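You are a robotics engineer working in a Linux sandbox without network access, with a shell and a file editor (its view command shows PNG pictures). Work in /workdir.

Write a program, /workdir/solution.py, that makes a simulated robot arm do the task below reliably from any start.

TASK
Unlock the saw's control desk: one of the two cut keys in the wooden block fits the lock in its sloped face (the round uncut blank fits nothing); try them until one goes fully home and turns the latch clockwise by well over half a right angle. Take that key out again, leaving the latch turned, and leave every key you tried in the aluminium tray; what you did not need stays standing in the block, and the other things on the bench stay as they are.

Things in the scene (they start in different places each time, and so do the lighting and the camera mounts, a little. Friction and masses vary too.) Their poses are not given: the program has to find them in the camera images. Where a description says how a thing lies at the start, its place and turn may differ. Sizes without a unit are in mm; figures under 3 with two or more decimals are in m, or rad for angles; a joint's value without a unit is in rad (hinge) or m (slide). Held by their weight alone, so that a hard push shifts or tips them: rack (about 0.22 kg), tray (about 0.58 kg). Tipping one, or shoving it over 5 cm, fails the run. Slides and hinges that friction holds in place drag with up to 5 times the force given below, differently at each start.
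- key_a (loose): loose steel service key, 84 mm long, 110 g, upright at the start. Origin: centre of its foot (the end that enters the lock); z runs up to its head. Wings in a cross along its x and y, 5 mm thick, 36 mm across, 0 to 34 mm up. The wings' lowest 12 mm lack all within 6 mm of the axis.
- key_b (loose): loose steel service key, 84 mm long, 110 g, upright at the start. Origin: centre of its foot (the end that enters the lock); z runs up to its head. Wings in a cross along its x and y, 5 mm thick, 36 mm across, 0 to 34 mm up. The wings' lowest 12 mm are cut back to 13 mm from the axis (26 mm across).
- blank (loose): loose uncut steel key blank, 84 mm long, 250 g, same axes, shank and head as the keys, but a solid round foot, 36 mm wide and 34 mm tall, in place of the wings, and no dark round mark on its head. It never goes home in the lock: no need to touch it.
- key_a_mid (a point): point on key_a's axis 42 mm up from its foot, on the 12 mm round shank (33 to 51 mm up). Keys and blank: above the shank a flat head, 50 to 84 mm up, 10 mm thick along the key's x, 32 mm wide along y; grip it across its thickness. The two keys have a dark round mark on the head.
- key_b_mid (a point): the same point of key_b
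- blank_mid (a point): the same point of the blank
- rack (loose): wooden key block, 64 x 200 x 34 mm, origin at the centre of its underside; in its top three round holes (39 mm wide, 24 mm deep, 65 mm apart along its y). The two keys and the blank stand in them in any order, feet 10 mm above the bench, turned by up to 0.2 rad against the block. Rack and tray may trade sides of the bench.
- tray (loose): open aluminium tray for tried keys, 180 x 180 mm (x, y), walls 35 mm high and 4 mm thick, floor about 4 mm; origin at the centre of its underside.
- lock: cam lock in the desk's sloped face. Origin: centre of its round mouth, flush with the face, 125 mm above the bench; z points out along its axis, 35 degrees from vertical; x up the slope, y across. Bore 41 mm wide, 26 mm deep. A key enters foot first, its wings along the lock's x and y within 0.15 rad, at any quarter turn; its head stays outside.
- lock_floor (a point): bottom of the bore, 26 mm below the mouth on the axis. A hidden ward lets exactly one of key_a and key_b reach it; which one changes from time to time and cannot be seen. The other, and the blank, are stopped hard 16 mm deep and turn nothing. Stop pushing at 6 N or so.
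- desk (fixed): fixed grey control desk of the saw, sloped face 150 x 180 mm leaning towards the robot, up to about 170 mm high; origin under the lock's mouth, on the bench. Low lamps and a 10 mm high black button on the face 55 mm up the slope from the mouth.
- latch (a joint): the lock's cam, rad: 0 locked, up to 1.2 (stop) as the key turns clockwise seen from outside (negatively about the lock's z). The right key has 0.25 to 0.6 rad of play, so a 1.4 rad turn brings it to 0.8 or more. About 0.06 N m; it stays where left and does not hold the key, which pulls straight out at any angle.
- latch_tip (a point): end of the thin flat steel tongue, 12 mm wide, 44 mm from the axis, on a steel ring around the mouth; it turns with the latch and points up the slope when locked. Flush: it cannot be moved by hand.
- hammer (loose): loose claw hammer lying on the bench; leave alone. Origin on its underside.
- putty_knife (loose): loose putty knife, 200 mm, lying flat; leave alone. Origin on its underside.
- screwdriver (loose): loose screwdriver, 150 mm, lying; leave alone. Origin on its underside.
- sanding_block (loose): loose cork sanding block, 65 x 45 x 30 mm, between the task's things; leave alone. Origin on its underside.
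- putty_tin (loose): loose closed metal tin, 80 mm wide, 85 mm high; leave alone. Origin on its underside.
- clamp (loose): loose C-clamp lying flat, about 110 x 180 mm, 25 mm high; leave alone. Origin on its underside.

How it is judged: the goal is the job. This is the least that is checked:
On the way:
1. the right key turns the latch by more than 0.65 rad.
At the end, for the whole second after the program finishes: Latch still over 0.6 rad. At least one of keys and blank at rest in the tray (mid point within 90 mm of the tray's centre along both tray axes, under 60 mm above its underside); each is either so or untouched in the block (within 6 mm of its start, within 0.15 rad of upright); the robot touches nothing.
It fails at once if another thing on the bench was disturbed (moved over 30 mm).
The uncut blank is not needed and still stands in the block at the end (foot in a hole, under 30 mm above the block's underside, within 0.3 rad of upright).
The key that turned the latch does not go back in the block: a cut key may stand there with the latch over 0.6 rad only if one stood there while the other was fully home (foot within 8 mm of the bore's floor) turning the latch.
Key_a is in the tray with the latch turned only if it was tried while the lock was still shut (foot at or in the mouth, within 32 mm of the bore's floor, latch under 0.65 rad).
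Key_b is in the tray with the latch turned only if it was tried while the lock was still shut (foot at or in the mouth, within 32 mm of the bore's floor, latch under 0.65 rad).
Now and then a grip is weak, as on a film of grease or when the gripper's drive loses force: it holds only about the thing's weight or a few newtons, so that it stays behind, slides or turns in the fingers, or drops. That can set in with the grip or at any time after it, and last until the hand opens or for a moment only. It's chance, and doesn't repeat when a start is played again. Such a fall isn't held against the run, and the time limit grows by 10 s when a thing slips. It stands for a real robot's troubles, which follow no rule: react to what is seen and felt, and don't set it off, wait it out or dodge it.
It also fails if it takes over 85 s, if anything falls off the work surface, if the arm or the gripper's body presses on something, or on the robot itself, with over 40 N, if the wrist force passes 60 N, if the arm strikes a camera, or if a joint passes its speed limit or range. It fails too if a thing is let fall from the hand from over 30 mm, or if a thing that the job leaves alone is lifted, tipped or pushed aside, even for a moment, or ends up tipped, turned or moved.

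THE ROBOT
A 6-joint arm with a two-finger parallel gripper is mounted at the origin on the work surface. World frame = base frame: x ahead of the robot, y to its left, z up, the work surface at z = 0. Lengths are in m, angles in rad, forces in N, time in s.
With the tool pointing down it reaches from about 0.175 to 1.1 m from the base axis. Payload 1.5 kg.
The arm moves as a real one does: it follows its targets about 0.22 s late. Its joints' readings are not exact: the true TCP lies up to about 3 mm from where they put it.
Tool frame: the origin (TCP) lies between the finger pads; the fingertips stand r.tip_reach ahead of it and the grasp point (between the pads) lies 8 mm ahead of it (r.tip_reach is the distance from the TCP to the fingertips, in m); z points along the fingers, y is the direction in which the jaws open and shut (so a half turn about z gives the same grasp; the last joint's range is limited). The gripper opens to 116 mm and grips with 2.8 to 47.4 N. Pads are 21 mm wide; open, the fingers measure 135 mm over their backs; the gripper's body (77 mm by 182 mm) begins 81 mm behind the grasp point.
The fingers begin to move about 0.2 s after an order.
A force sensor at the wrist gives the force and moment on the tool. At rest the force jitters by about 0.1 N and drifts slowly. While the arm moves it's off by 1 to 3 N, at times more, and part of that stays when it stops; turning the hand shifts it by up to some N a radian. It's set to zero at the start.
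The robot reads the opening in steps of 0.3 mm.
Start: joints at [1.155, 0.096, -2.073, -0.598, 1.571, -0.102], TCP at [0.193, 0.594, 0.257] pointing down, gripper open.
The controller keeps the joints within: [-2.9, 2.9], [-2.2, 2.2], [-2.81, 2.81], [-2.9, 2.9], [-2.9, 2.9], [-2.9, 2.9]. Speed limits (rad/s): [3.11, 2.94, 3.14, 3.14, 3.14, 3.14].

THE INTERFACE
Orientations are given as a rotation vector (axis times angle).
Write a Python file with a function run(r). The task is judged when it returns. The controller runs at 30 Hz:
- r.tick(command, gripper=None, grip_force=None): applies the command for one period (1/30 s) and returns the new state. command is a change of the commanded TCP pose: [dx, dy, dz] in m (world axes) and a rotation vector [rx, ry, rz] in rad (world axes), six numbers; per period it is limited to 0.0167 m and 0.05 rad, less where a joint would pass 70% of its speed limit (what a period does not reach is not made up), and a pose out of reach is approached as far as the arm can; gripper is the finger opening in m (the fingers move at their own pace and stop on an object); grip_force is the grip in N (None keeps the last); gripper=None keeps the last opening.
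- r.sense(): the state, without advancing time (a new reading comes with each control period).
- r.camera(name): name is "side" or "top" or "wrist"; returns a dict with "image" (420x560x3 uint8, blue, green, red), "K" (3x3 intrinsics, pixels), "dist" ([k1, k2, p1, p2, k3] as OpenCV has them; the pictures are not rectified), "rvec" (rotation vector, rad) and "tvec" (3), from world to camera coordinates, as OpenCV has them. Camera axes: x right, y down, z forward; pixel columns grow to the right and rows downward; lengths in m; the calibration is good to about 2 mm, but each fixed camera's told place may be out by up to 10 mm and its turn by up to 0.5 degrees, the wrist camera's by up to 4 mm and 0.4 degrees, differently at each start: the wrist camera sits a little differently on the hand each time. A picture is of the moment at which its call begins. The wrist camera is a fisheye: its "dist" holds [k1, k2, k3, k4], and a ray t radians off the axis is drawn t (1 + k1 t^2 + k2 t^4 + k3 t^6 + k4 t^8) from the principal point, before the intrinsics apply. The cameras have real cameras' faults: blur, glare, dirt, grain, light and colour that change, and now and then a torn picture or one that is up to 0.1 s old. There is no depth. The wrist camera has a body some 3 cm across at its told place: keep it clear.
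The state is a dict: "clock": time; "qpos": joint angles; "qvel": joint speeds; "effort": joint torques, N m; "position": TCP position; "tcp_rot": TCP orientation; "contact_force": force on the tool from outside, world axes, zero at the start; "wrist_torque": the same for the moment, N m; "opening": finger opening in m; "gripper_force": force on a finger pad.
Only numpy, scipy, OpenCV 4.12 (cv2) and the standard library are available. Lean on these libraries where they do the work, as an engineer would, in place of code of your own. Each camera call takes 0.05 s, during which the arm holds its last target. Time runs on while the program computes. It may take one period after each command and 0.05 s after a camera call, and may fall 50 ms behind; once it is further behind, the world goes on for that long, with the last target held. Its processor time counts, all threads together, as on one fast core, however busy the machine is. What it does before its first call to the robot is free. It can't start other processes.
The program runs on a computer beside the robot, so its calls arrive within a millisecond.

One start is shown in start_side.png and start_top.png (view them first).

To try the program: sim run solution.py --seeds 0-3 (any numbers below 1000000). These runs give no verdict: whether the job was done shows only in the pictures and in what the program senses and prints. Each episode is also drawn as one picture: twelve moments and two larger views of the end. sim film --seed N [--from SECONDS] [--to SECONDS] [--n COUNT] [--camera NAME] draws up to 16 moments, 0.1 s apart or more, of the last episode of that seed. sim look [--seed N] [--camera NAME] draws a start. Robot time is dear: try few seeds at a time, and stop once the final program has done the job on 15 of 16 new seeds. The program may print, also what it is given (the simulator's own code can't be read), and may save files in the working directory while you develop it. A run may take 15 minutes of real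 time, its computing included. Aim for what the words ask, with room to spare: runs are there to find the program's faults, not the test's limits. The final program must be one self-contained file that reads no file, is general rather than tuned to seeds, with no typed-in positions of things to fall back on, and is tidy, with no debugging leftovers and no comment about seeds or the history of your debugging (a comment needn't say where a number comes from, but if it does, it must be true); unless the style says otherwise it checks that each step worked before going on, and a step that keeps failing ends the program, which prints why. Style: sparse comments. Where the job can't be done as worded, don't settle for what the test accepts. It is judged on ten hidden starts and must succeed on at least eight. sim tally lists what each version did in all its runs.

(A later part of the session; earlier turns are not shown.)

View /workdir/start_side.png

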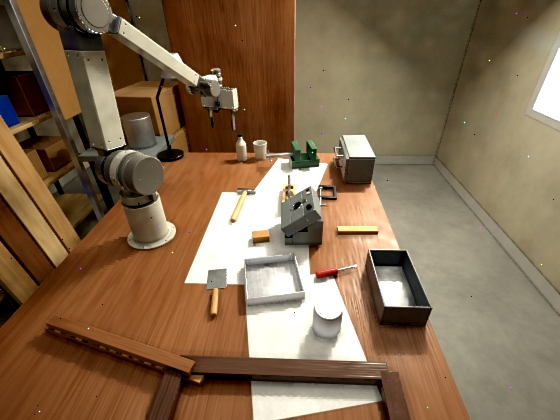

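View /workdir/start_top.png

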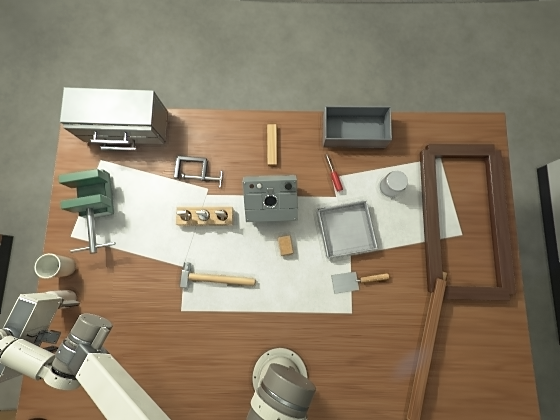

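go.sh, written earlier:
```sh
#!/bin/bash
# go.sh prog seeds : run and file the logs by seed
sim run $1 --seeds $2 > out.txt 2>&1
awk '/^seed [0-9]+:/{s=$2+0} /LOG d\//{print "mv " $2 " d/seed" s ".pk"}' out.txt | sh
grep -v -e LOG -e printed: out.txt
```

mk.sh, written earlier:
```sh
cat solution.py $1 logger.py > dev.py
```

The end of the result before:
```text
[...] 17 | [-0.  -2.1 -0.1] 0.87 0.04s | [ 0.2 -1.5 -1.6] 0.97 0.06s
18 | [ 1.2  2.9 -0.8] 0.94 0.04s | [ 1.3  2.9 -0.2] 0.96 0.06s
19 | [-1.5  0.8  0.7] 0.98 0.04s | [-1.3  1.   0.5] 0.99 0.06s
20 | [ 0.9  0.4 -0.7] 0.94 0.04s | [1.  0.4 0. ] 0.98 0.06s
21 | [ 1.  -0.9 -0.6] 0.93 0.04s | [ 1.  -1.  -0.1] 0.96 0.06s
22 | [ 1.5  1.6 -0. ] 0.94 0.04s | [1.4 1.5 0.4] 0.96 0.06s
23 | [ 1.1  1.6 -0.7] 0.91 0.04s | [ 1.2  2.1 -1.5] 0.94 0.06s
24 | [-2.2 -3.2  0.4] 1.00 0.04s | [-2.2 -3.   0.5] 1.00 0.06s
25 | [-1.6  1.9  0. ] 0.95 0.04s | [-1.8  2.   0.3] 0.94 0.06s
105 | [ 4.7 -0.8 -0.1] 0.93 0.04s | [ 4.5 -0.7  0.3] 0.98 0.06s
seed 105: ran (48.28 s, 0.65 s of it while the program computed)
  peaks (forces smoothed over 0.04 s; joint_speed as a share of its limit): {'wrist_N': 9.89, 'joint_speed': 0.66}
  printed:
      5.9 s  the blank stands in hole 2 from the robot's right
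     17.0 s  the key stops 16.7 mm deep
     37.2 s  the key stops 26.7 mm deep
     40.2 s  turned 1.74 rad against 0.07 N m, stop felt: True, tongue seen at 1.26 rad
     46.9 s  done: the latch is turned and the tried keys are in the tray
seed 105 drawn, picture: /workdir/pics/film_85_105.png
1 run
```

```bash
cd /workdir && md5sum solution.py && sim run solution.py --seeds 110-115 | grep -v printed
```

```text
481c8f5296dcbce1792291b6935ad44e  solution.py
seed 110: ran (48.98 s, 0.58 s of it while the program computed)
  peaks (forces smoothed over 0.04 s; joint_speed as a share of its limit): {'wrist_N': 8.22, 'joint_speed': 0.67}
      5.9 s  the blank stands in hole 2 from the robot's right
     17.0 s  the key stops 16.9 mm deep
     37.5 s  the key stops 26.6 mm deep
     40.6 s  turned 1.77 rad against 0.28 N m, stop felt: True, tongue seen at 1.24 rad
     47.6 s  done: the latch is turned and the tried keys are in the tray
seed 111: ran (49.27 s, 0.67 s of it while the program computed)
  peaks (forces smoothed over 0.04 s; joint_speed as a share of its limit): {'wrist_N': 8.51, 'joint_speed': 0.59}
      6.0 s  the blank stands in hole 1 from the robot's right
     17.1 s  the key stops 17.1 mm deep
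     38.0 s  the key stops 27.0 mm deep
     41.1 s  turned 1.77 rad against 0.23 N m, stop felt: True, tongue seen at 1.20 rad
     47.9 s  done: the latch is turned and the tried keys are in the tray
seed 112: ran (28.79 s, 0.61 s of it while the program computed)
  peaks (forces smoothed over 0.04 s; joint_speed as a share of its limit): {'wrist_N': 9.17, 'joint_speed': 0.62}
      5.8 s  the blank stands in hole 2 from the robot's right
     17.7 s  the key stops 26.9 mm deep
     20.8 s  turned 1.77 rad against 0.22 N m, stop felt: True, tongue seen at 1.18 rad
     27.4 s  done: the latch is turned and the tried keys are in the tray
seed 113: ran (32.24 s, 1.36 s of it while the program computed)
  peaks (forces smoothed over 0.04 s; joint_speed as a share of its limit): {'wrist_N': 10.01, 'joint_speed': 0.66}
      6.0 s  the blank stands in hole 3 from the robot's right
     18.3 s  the key stops 26.6 mm deep
     21.4 s  turned 1.75 rad against 0.26 N m, stop felt: True, tongue seen at 1.24 rad
     30.1 s  found the key in the tray
     30.1 s  done: the latch is turned and the tried keys are in the tray
seed 114: ran (29.78 s, 0.6 s of it while the program computed)
  peaks (forces smoothed over 0.04 s; joint_speed as a share of its limit): {'wrist_N': 9.27, 'joint_speed': 0.6}
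      6.2 s  the blank stands in hole 1 from the robot's right
     18.6 s  the key stops 26.9 mm deep
     21.7 s  turned 1.77 rad against 0.30 N m, stop felt: True, tongue seen at 1.24 rad
     28.4 s  done: the latch is turned and the tried keys are in the tray
seed 115: ran (77.76 s, 1.46 s of it while the program computed)
  peaks (forces smoothed over 0.04 s; joint_speed as a share of its limit): {'wrist_N': 25.02, 'joint_speed': 0.66}
      6.2 s  the blank stands in hole 2 from the robot's right
     15.4 s  the key catches 0.9 mm deep
     17.2 s  the key catches 5.8 mm deep
     19.5 s  the key catches 6.0 mm deep
     21.7 s  the key catches 5.3 mm deep
     23.6 s  the key catches 2.7 mm deep
     26.4 s  the key catches 2.8 mm deep
     30.5 s  the key stops 16.3 mm deep
     34.4 s  turned 2.10 rad against 0.10 N m, stop felt: False, tongue seen at 0.08 rad
     36.7 s  gripping the key afresh
     42.6 s  turned 2.10 rad against 0.01 N m, stop felt: False, tongue seen at 0.06 rad
     52.1 s  found the key in the tray
     66.5 s  the key stops 28.0 mm deep
     69.6 s  turned 1.77 rad against 0.27 N m, stop felt: True, tongue seen at 1.08 rad
     76.4 s  done: the latch is turned and the tried keys are in the tray
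seed 110 drawn, picture: /workdir/pics/film_91_110.png
seed 111 drawn, picture: /workdir/pics/film_91_111.png
seed 112 drawn, picture: /workdir/pics/film_91_112.png
seed 113 drawn, picture: /workdir/pics/film_91_113.png
seed 114 drawn, picture: /workdir/pics/film_91_114.png
seed 115 drawn, picture: /workdir/pics/film_91_115.png
6 run
```

```bash
cd /workdir && cat > zoom.py <<'E'
import cv2,numpy as np,sys,subprocess,re
rows=[]
for spec in sys.argv[1:]:
    s,a,b=spec.split(',')
    o=subprocess.run(f'sim film --seed {s} --from {a} --to {b} --n 4 --camera wrist',shell=True,capture_output=True,text=True).stdout
    im=cv2.imread(o.split()[-1]);r=[]
    for i in range(4):
        y,x=450*(i//2),600*(i%2)
        r.append(cv2.resize(im[y+185:y+285,x+260:x+340],None,fx=5,fy=5,interpolation=cv2.INTER_CUBIC))
    rows.append(np.hstack(r))
cv2.imwrite('m0.png',np.clip((np.vstack(rows)/255.)**0.7*280,0,255).astype(np.uint8))
E
python3 zoom.py 115,8.6,11.6 115,12.4,17 115,21,36
```

View /workdir/m0.png

View /workdir/pics/film_91_115.png

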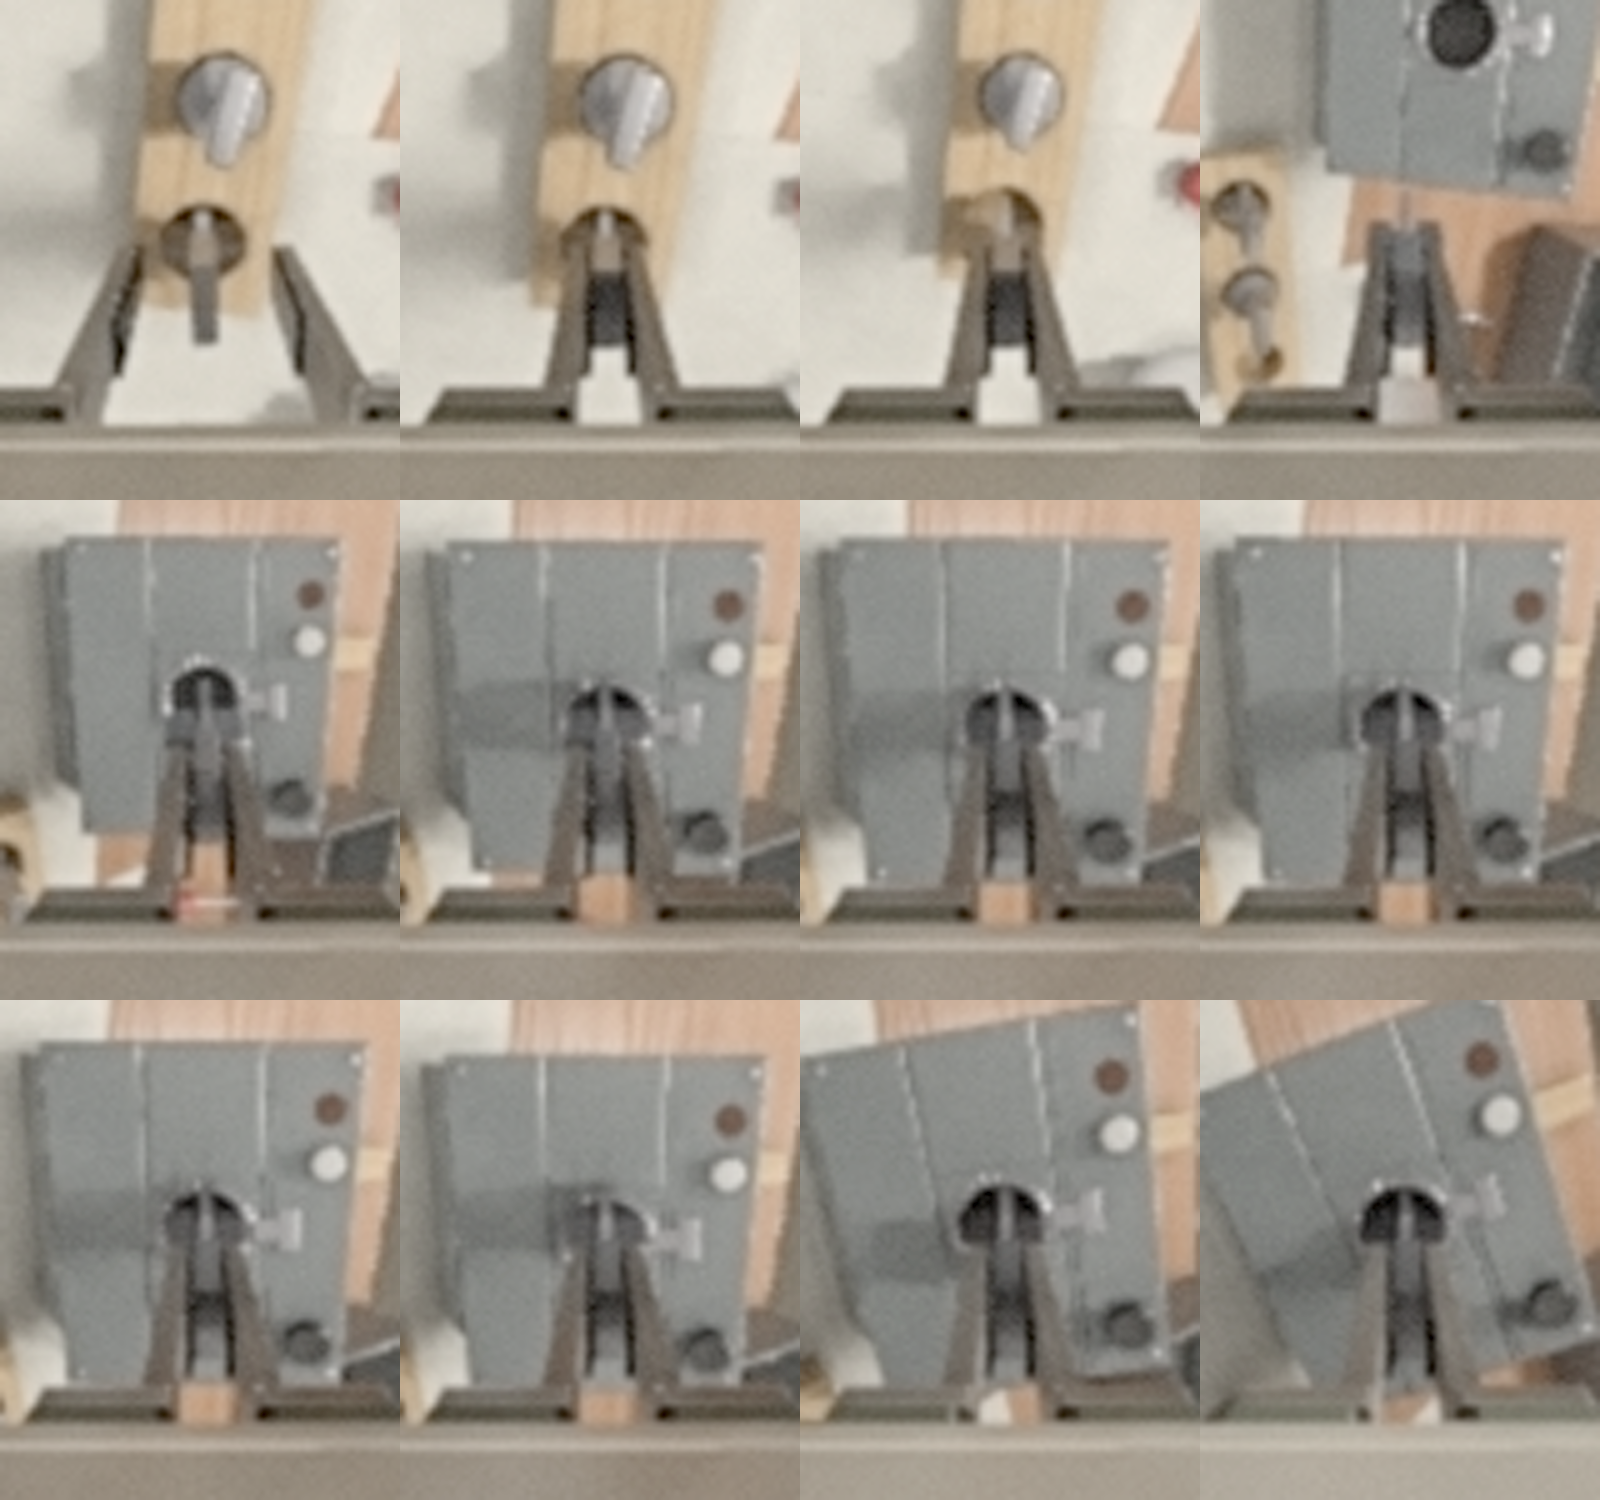

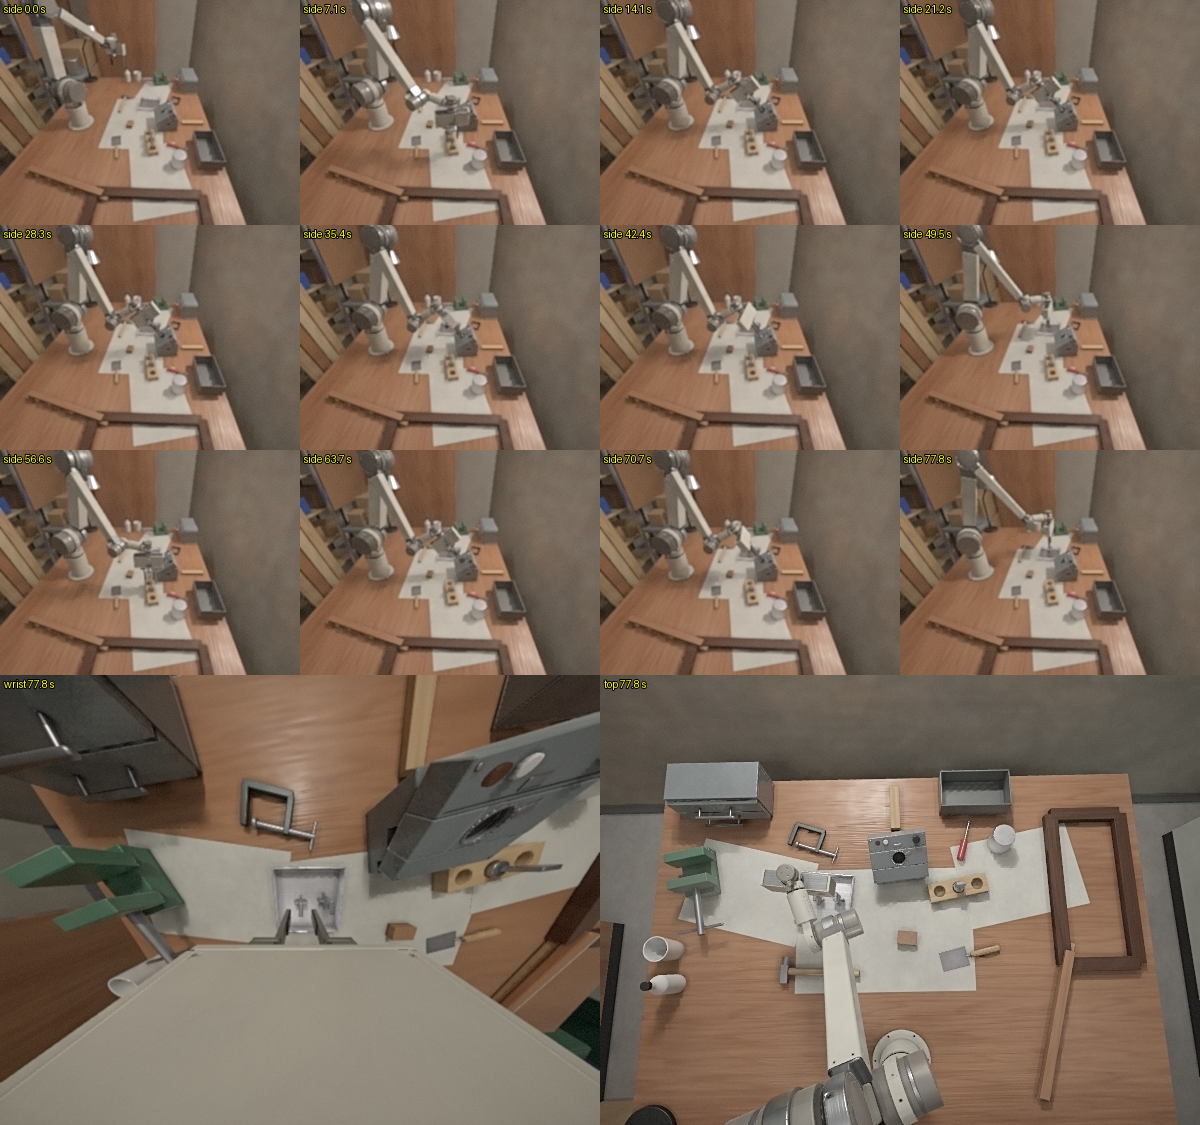

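```bash
cd /workdir && sh mk.sh && ./go.sh dev.py 115; sim run solution.py --seeds 116-120 | grep -v printed
```

```text
seed 115: ran (52.12 s, 0.65 s of it while the program computed)
  peaks (forces smoothed over 0.04 s; joint_speed as a share of its limit): {'wrist_N': 8.5, 'joint_speed': 0.59}
      6.1 s  the blank stands in hole 2 from the robot's right
      9.9 s  the grip is not holding; gripping the key afresh
     21.1 s  the key stops 17.3 mm deep
     40.8 s  the key stops 26.4 mm deep
     43.9 s  turned 1.78 rad against 0.29 N m, stop felt: True, tongue seen at 1.16 rad
     50.8 s  done: the latch is turned and the tried keys are in the tray
seed 115 drawn, picture: /workdir/pics/film_92_115.png
1 run
seed 116: ran (48.89 s, 0.59 s of it while the program computed)
  peaks (forces smoothed over 0.04 s; joint_speed as a share of its limit): {'wrist_N': 7.44, 'joint_speed': 0.58}
      6.2 s  the blank stands in hole 2 from the robot's right
     16.6 s  the key stops 16.7 mm deep
     37.4 s  the key stops 26.5 mm deep
     40.5 s  turned 1.78 rad against 0.24 N m, stop felt: True, tongue seen at 0.98 rad
     47.5 s  done: the latch is turned and the tried keys are in the tray
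seed 117: ran (29.15 s, 0.57 s of it while the program computed)
  peaks (forces smoothed over 0.04 s; joint_speed as a share of its limit): {'wrist_N': 9.63, 'joint_speed': 0.5}
      6.0 s  the blank stands in hole 3 from the robot's right
     17.8 s  the key stops 26.2 mm deep
     20.9 s  turned 1.77 rad against 0.18 N m, stop felt: True, tongue seen at 1.22 rad
     27.8 s  done: the latch is turned and the tried keys are in the tray
seed 118: ran (33.81 s, 0.59 s of it while the program computed)
  peaks (forces smoothed over 0.04 s; joint_speed as a share of its limit): {'wrist_N': 9.01, 'joint_speed': 0.59}
      6.1 s  the blank stands in hole 1 from the robot's right
     10.1 s  the grip is not holding; gripping the key afresh
     22.6 s  the key stops 26.8 mm deep
     25.7 s  turned 1.77 rad against 0.21 N m, stop felt: True, tongue seen at 1.22 rad
     32.5 s  done: the latch is turned and the tried keys are in the tray
seed 119: ran (29.38 s, 0.63 s of it while the program computed)
  peaks (forces smoothed over 0.04 s; joint_speed as a share of its limit): {'wrist_N': 11.97, 'joint_speed': 0.7}
      6.7 s  the blank stands in hole 3 from the robot's right
     18.4 s  the key stops 27.0 mm deep
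     21.4 s  turned 1.75 rad against 0.33 N m, stop felt: True, tongue seen at 1.20 rad
     28.0 s  done: the latch is turned and the tried keys are in the tray
seed 120: ran (32.2 s, 1.38 s of it while the program computed)
  peaks (forces smoothed over 0.04 s; joint_speed as a share of its limit): {'wrist_N': 9.53, 'joint_speed': 0.62}
      6.2 s  the blank stands in hole 3 from the robot's right
     18.2 s  the key stops 27.3 mm deep
     21.4 s  turned 1.77 rad against 0.28 N m, stop felt: True, tongue seen at 1.18 rad
     30.1 s  found the key in the tray
     30.1 s  done: the latch is turned and the tried keys are in the tray
seed 116 drawn, picture: /workdir/pics/film_97_116.png
seed 117 drawn, picture: /workdir/pics/film_97_117.png
seed 118 drawn, picture: /workdir/pics/film_97_118.png
seed 119 drawn, picture: /workdir/pics/film_97_119.png
seed 120 drawn, picture: /workdir/pics/film_97_120.png
5 run
```

```bash
cd /workdir && sim run solution.py --seeds 121-125 | grep -v printed
```

```text
seed 121: ran (28.55 s, 0.57 s of it while the program computed)
  peaks (forces smoothed over 0.04 s; joint_speed as a share of its limit): {'wrist_N': 18.76, 'joint_speed': 0.56}
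      6.1 s  the blank stands in hole 1 from the robot's right
     17.7 s  the key stops 21.3 mm deep
     20.9 s  turned 1.75 rad against 0.25 N m, stop felt: True, tongue seen at 1.20 rad
     27.2 s  done: the latch is turned and the tried keys are in the tray
seed 122: ran (29.87 s, 0.62 s of it while the program computed)
  peaks (forces smoothed over 0.04 s; joint_speed as a share of its limit): {'wrist_N': 8.2, 'joint_speed': 0.65}
      6.1 s  the blank stands in hole 1 from the robot's right
     18.4 s  the key stops 28.1 mm deep
     21.5 s  turned 1.77 rad against 0.20 N m, stop felt: True, tongue seen at 1.16 rad
     28.5 s  done: the latch is turned and the tried keys are in the tray
seed 123: ran (30.59 s, 0.57 s of it while the program computed)
  peaks (forces smoothed over 0.04 s; joint_speed as a share of its limit): {'wrist_N': 12.8, 'joint_speed': 0.56}
      6.3 s  the blank stands in hole 1 from the robot's right
     18.7 s  the key stops 26.6 mm deep
     22.4 s  turned 2.01 rad against 0.19 N m, stop felt: True, tongue seen at 1.26 rad
     29.2 s  done: the latch is turned and the tried keys are in the tray
seed 124: ran (29.87 s, 0.59 s of it while the program computed)
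  peaks (forces smoothed over 0.04 s; joint_speed as a share of its limit): {'wrist_N': 8.26, 'joint_speed': 0.65}
      6.2 s  the blank stands in hole 2 from the robot's right
     18.5 s  the key stops 26.9 mm deep
     21.6 s  turned 1.77 rad against 0.05 N m, stop felt: True, tongue seen at 1.22 rad
     28.5 s  done: the latch is turned and the tried keys are in the tray
seed 125: ran (29.61 s, 0.59 s of it while the program computed)
  peaks (forces smoothed over 0.04 s; joint_speed as a share of its limit): {'wrist_N': 8.55, 'joint_speed': 0.69}
      6.6 s  the blank stands in hole 1 from the robot's right
     18.6 s  the key stops 26.8 mm deep
     21.6 s  turned 1.74 rad against 0.14 N m, stop felt: True, tongue seen at 1.18 rad
     28.3 s  done: the latch is turned and the tried keys are in the tray
seed 121 drawn, picture: /workdir/pics/film_102_121.png
seed 122 drawn, picture: /workdir/pics/film_102_122.png
seed 123 drawn, picture: /workdir/pics/film_102_123.png
seed 124 drawn, picture: /workdir/pics/film_102_124.png
seed 125 drawn, picture: /workdir/pics/film_102_125.png
5 run
```

```bash
cd /workdir && python3 - <<'E'
import cv2,numpy as np,glob
T=[]
for s in range(110,126):
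    f=[g for g in glob.glob(f'pics/film_*_{s}.png') if 'film_92' not in g][0]
    im=cv2.imread(f)[675:,600:][105:335,150:450]
    im=cv2.resize(im,None,fx=2.2,fy=2.2,interpolation=cv2.INTER_CUBIC);cv2.putText(im,str(s),(5,25),0,.9,(0,255,255),2)
    w=cv2.imread(f)[675:,:600][:300];w=cv2.resize(w,(660,330));T.append(np.vstack([im,w]))
for k in range(3):
    t=T[6*k:6*k+6];t+=[0*T[0]]*(6-len(t));cv2.imwrite(f'm{k}.png',np.vstack([np.hstack(t[:3]),np.hstack(t[3:])]))
E
sim tally | tail -7; md5sum solution.py; grep -n -i "seed\|debug\|open(" solution.py; python3 - <<'E'
import re,ast
s=open('/workdir/solution.py').read();t=ast.parse(s)
names={n.name for n in ast.walk(t) if isinstance(n,(ast.FunctionDef,ast.ClassDef))}|{n.id for n in ast.walk(t) if isinstance(n,ast.Name) and isinstance(n.ctx,ast.Store)}
print([n for n in names if len(re.findall(r'\b'+n+r'\b',s))<2],len(s.splitlines()))
E
```

View /workdir/m0.png

View /workdir/m1.png

View /workdir/m2.png

```text
version 13, dev.py: 3 runs, on seeds 4,11,13; peak wrist force 30 N, highest fall 89 mm, largest shift of a thing to be left alone 52 mm
version 14, dev.py: 5 runs, on seeds 4,22-25; peak wrist force 15 N, highest fall 68 mm, largest shift of a thing to be left alone 1 mm
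version 15, dev.py: 2 runs, on seeds 23,25; peak wrist force 28 N, highest fall 4 mm, largest shift of a thing to be left alone 2 mm
version 16, dev.py: 2 runs, on seeds 23,105; peak wrist force 60 N, highest fall 55 mm, largest shift of a thing to be left alone 7 mm
version 17, solution.py: 10 runs, on seeds 100-109; peak wrist force 12 N, highest fall 1 mm, largest shift of a thing to be left alone 6 mm
version 18, solution.py as it stands: 17 runs, on seeds 105,110-125; peak wrist force 25 N, highest fall 0 mm, largest shift of a thing to be left alone 2 mm
version 19, dev.py: 1 runs, on seeds 115; peak wrist force 8 N, highest fall 2 mm, largest shift of a thing to be left alone 1 mm
481c8f5296dcbce1792291b6935ad44e  solution.py
[] 1144
```

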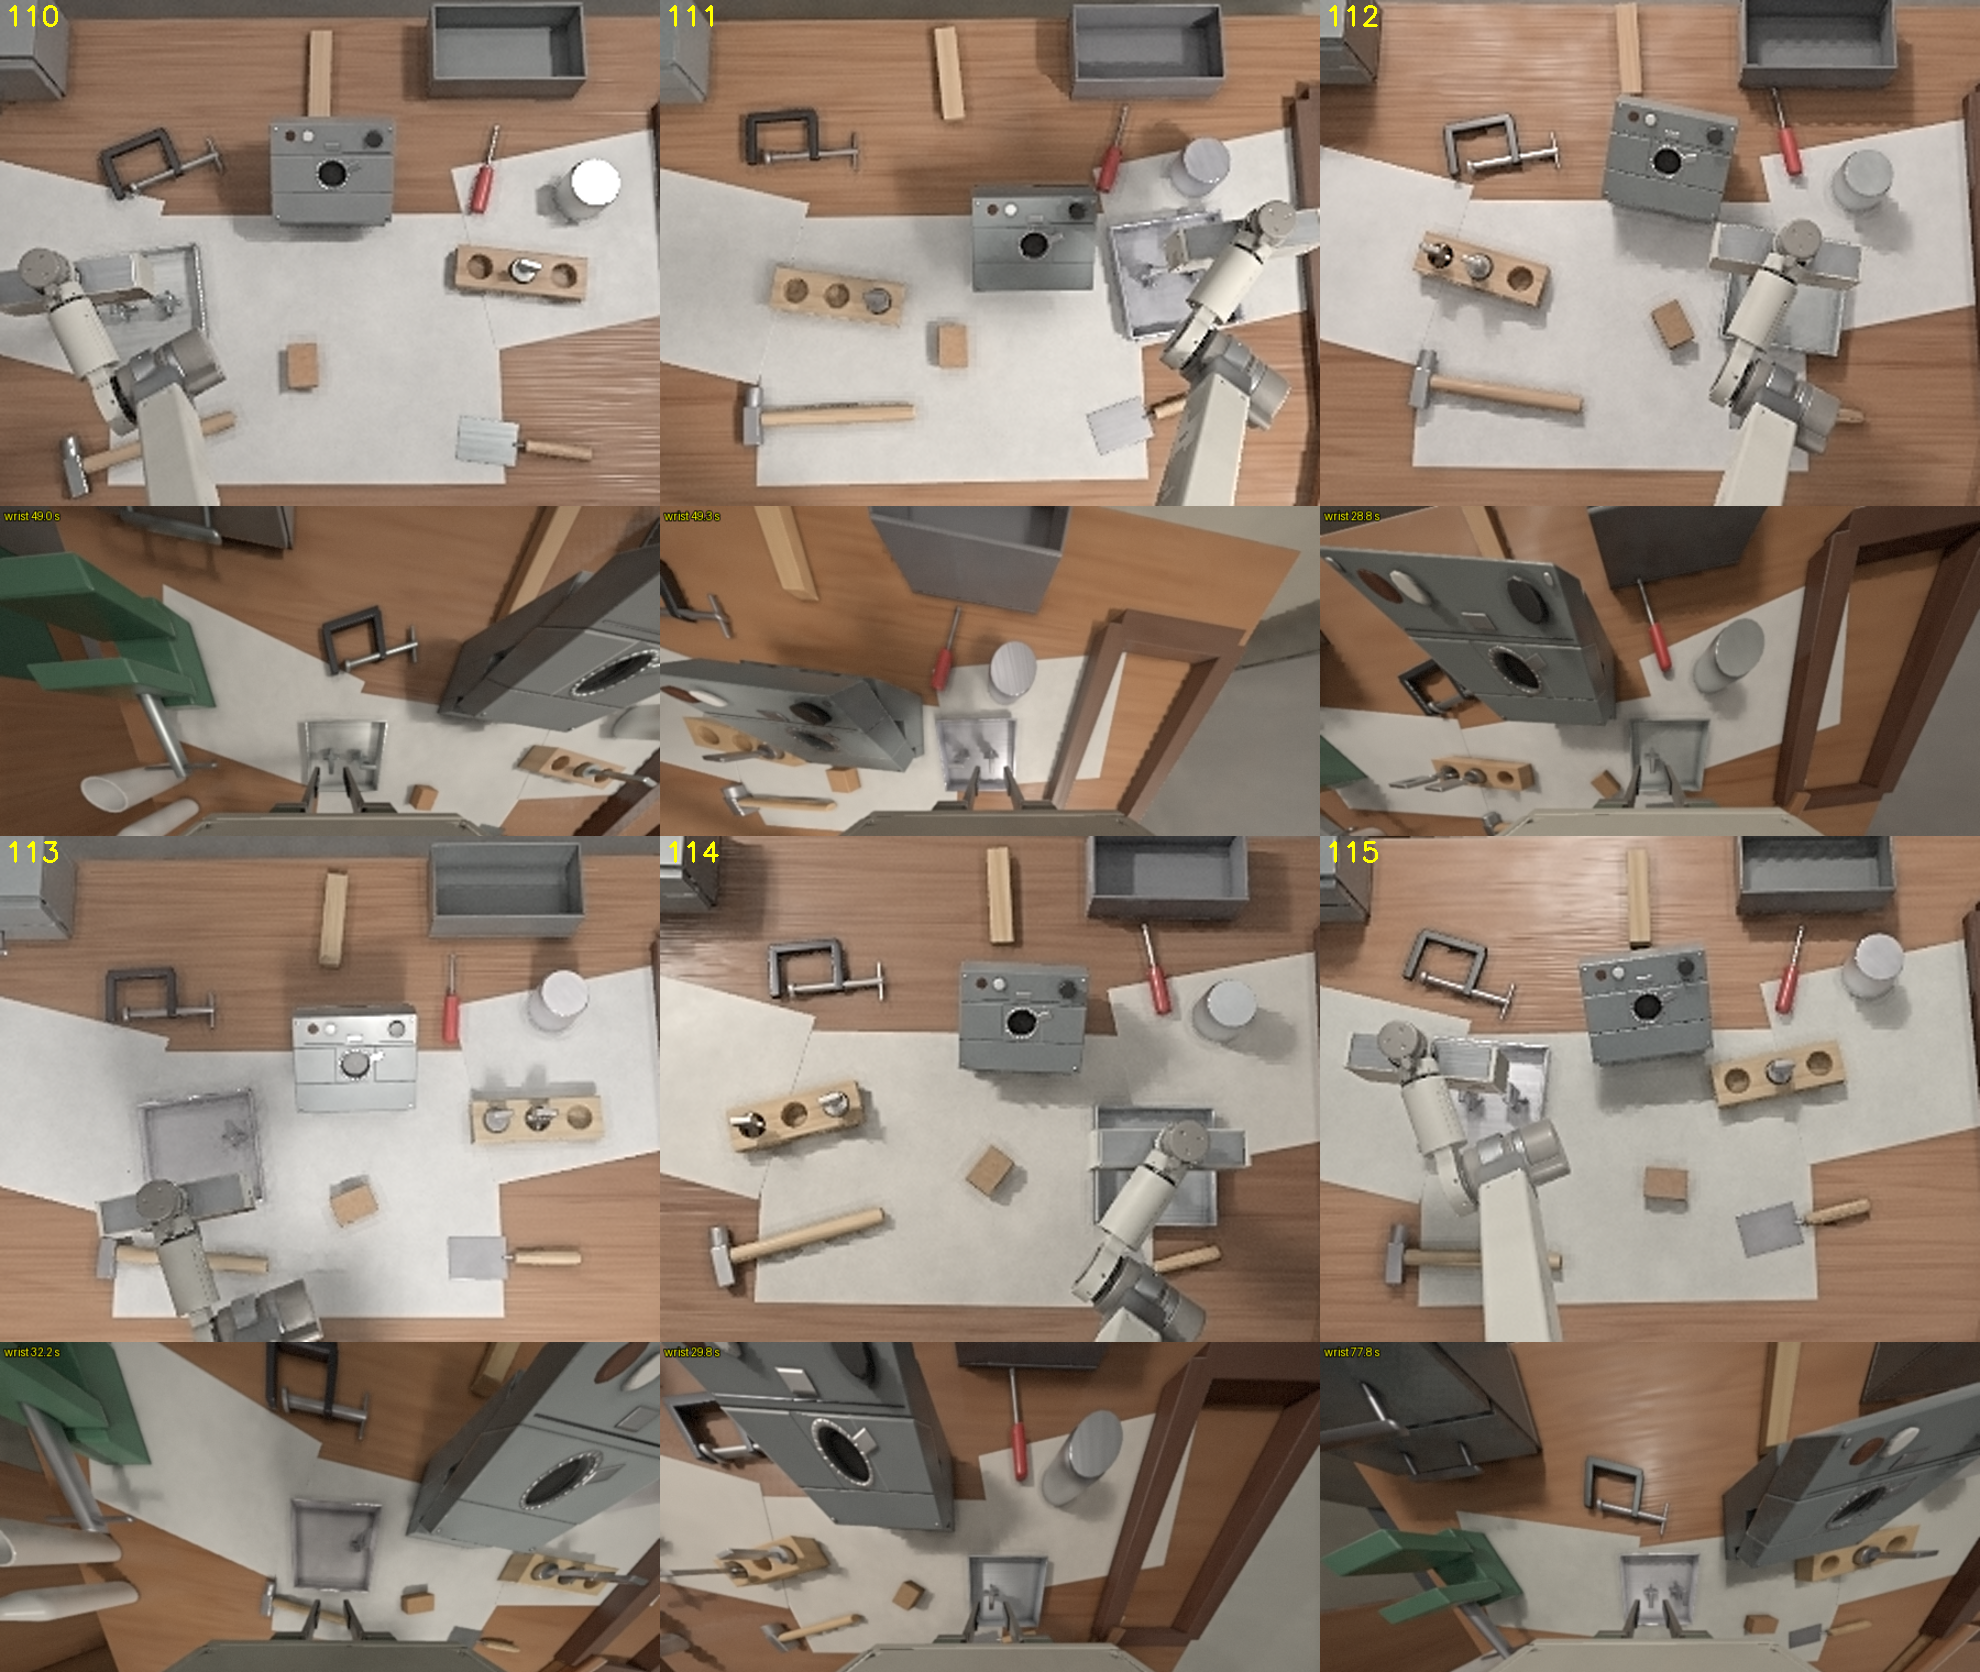

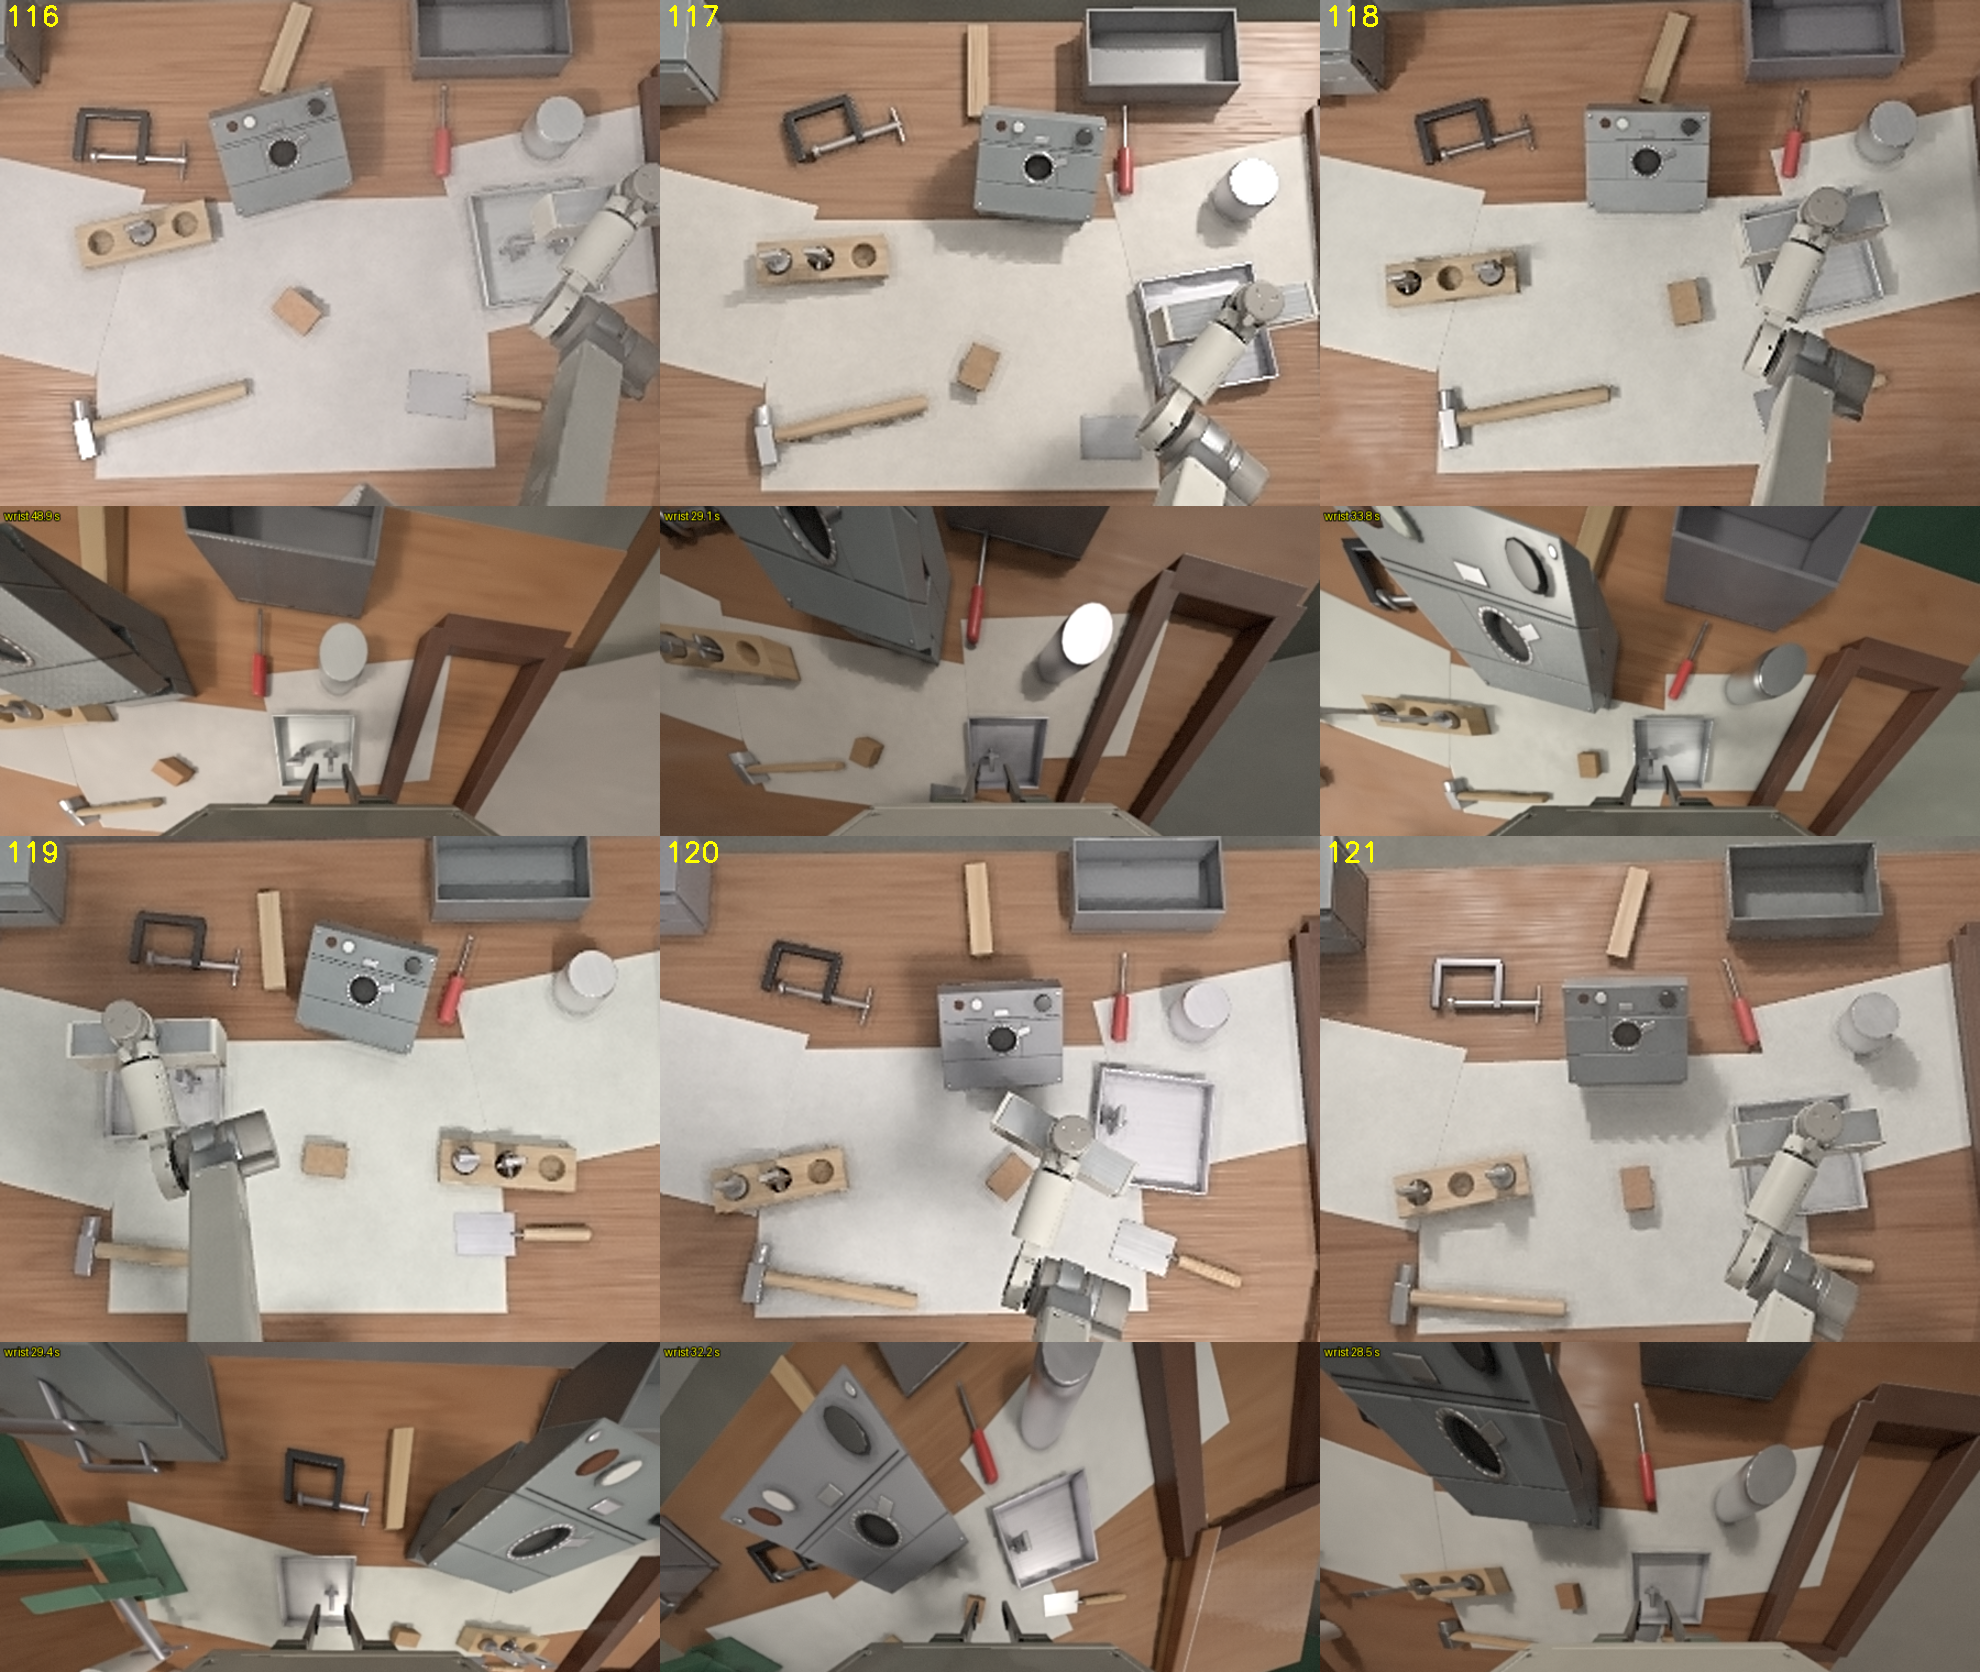

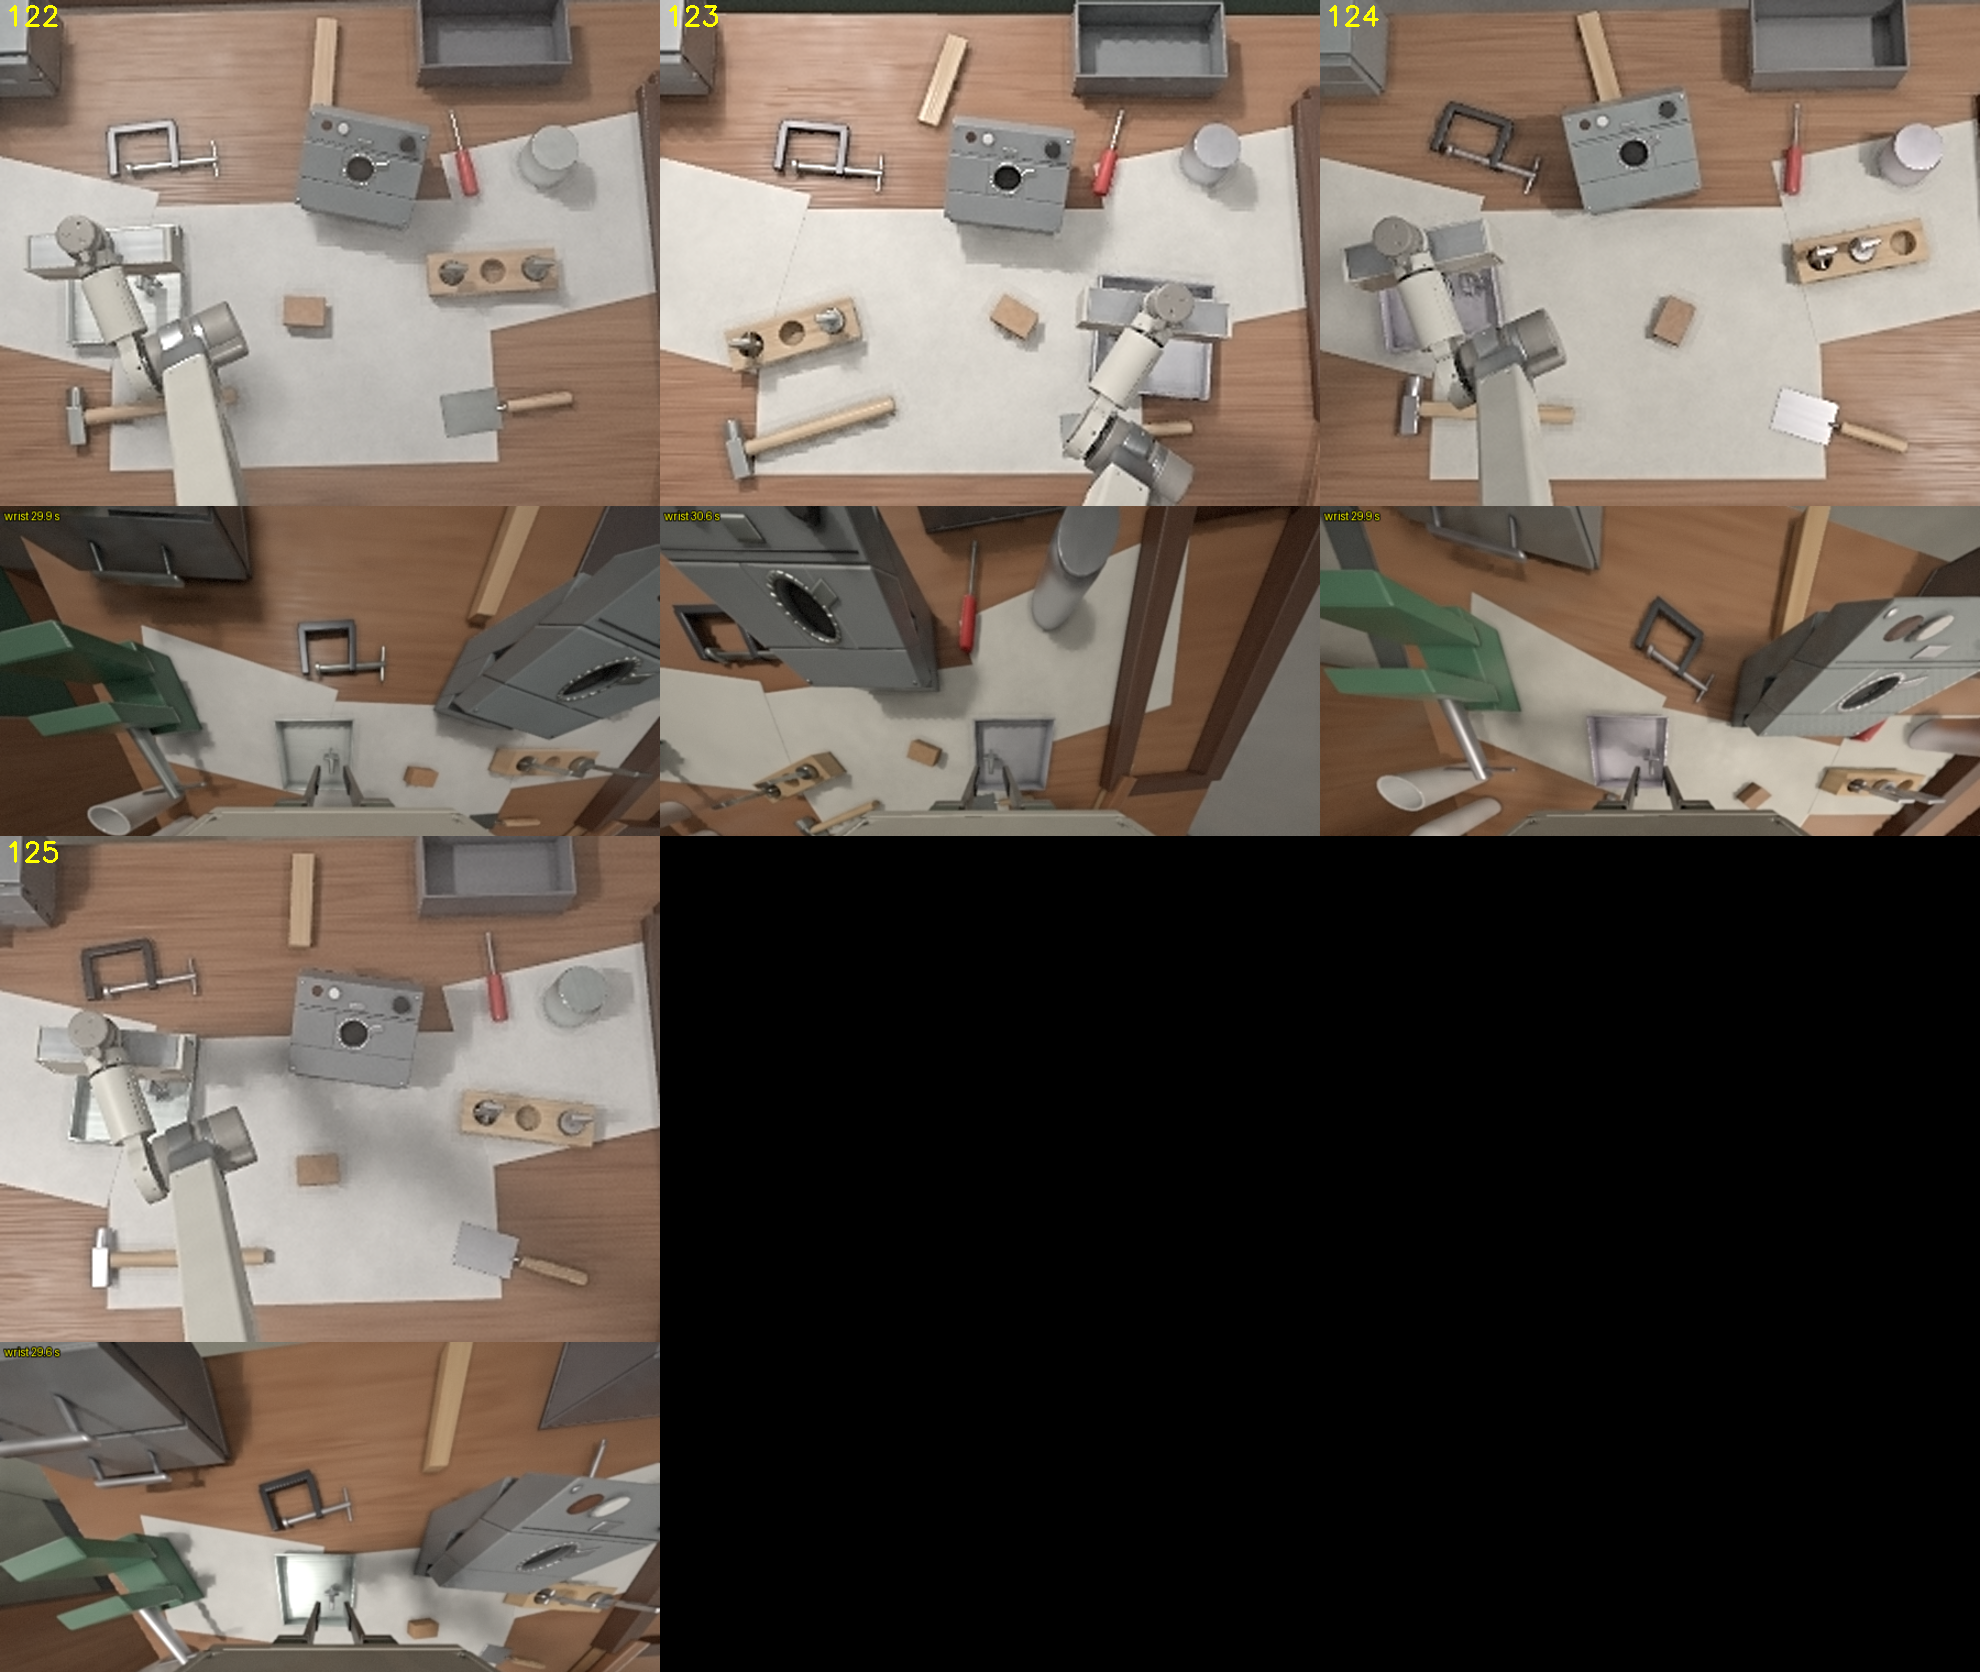

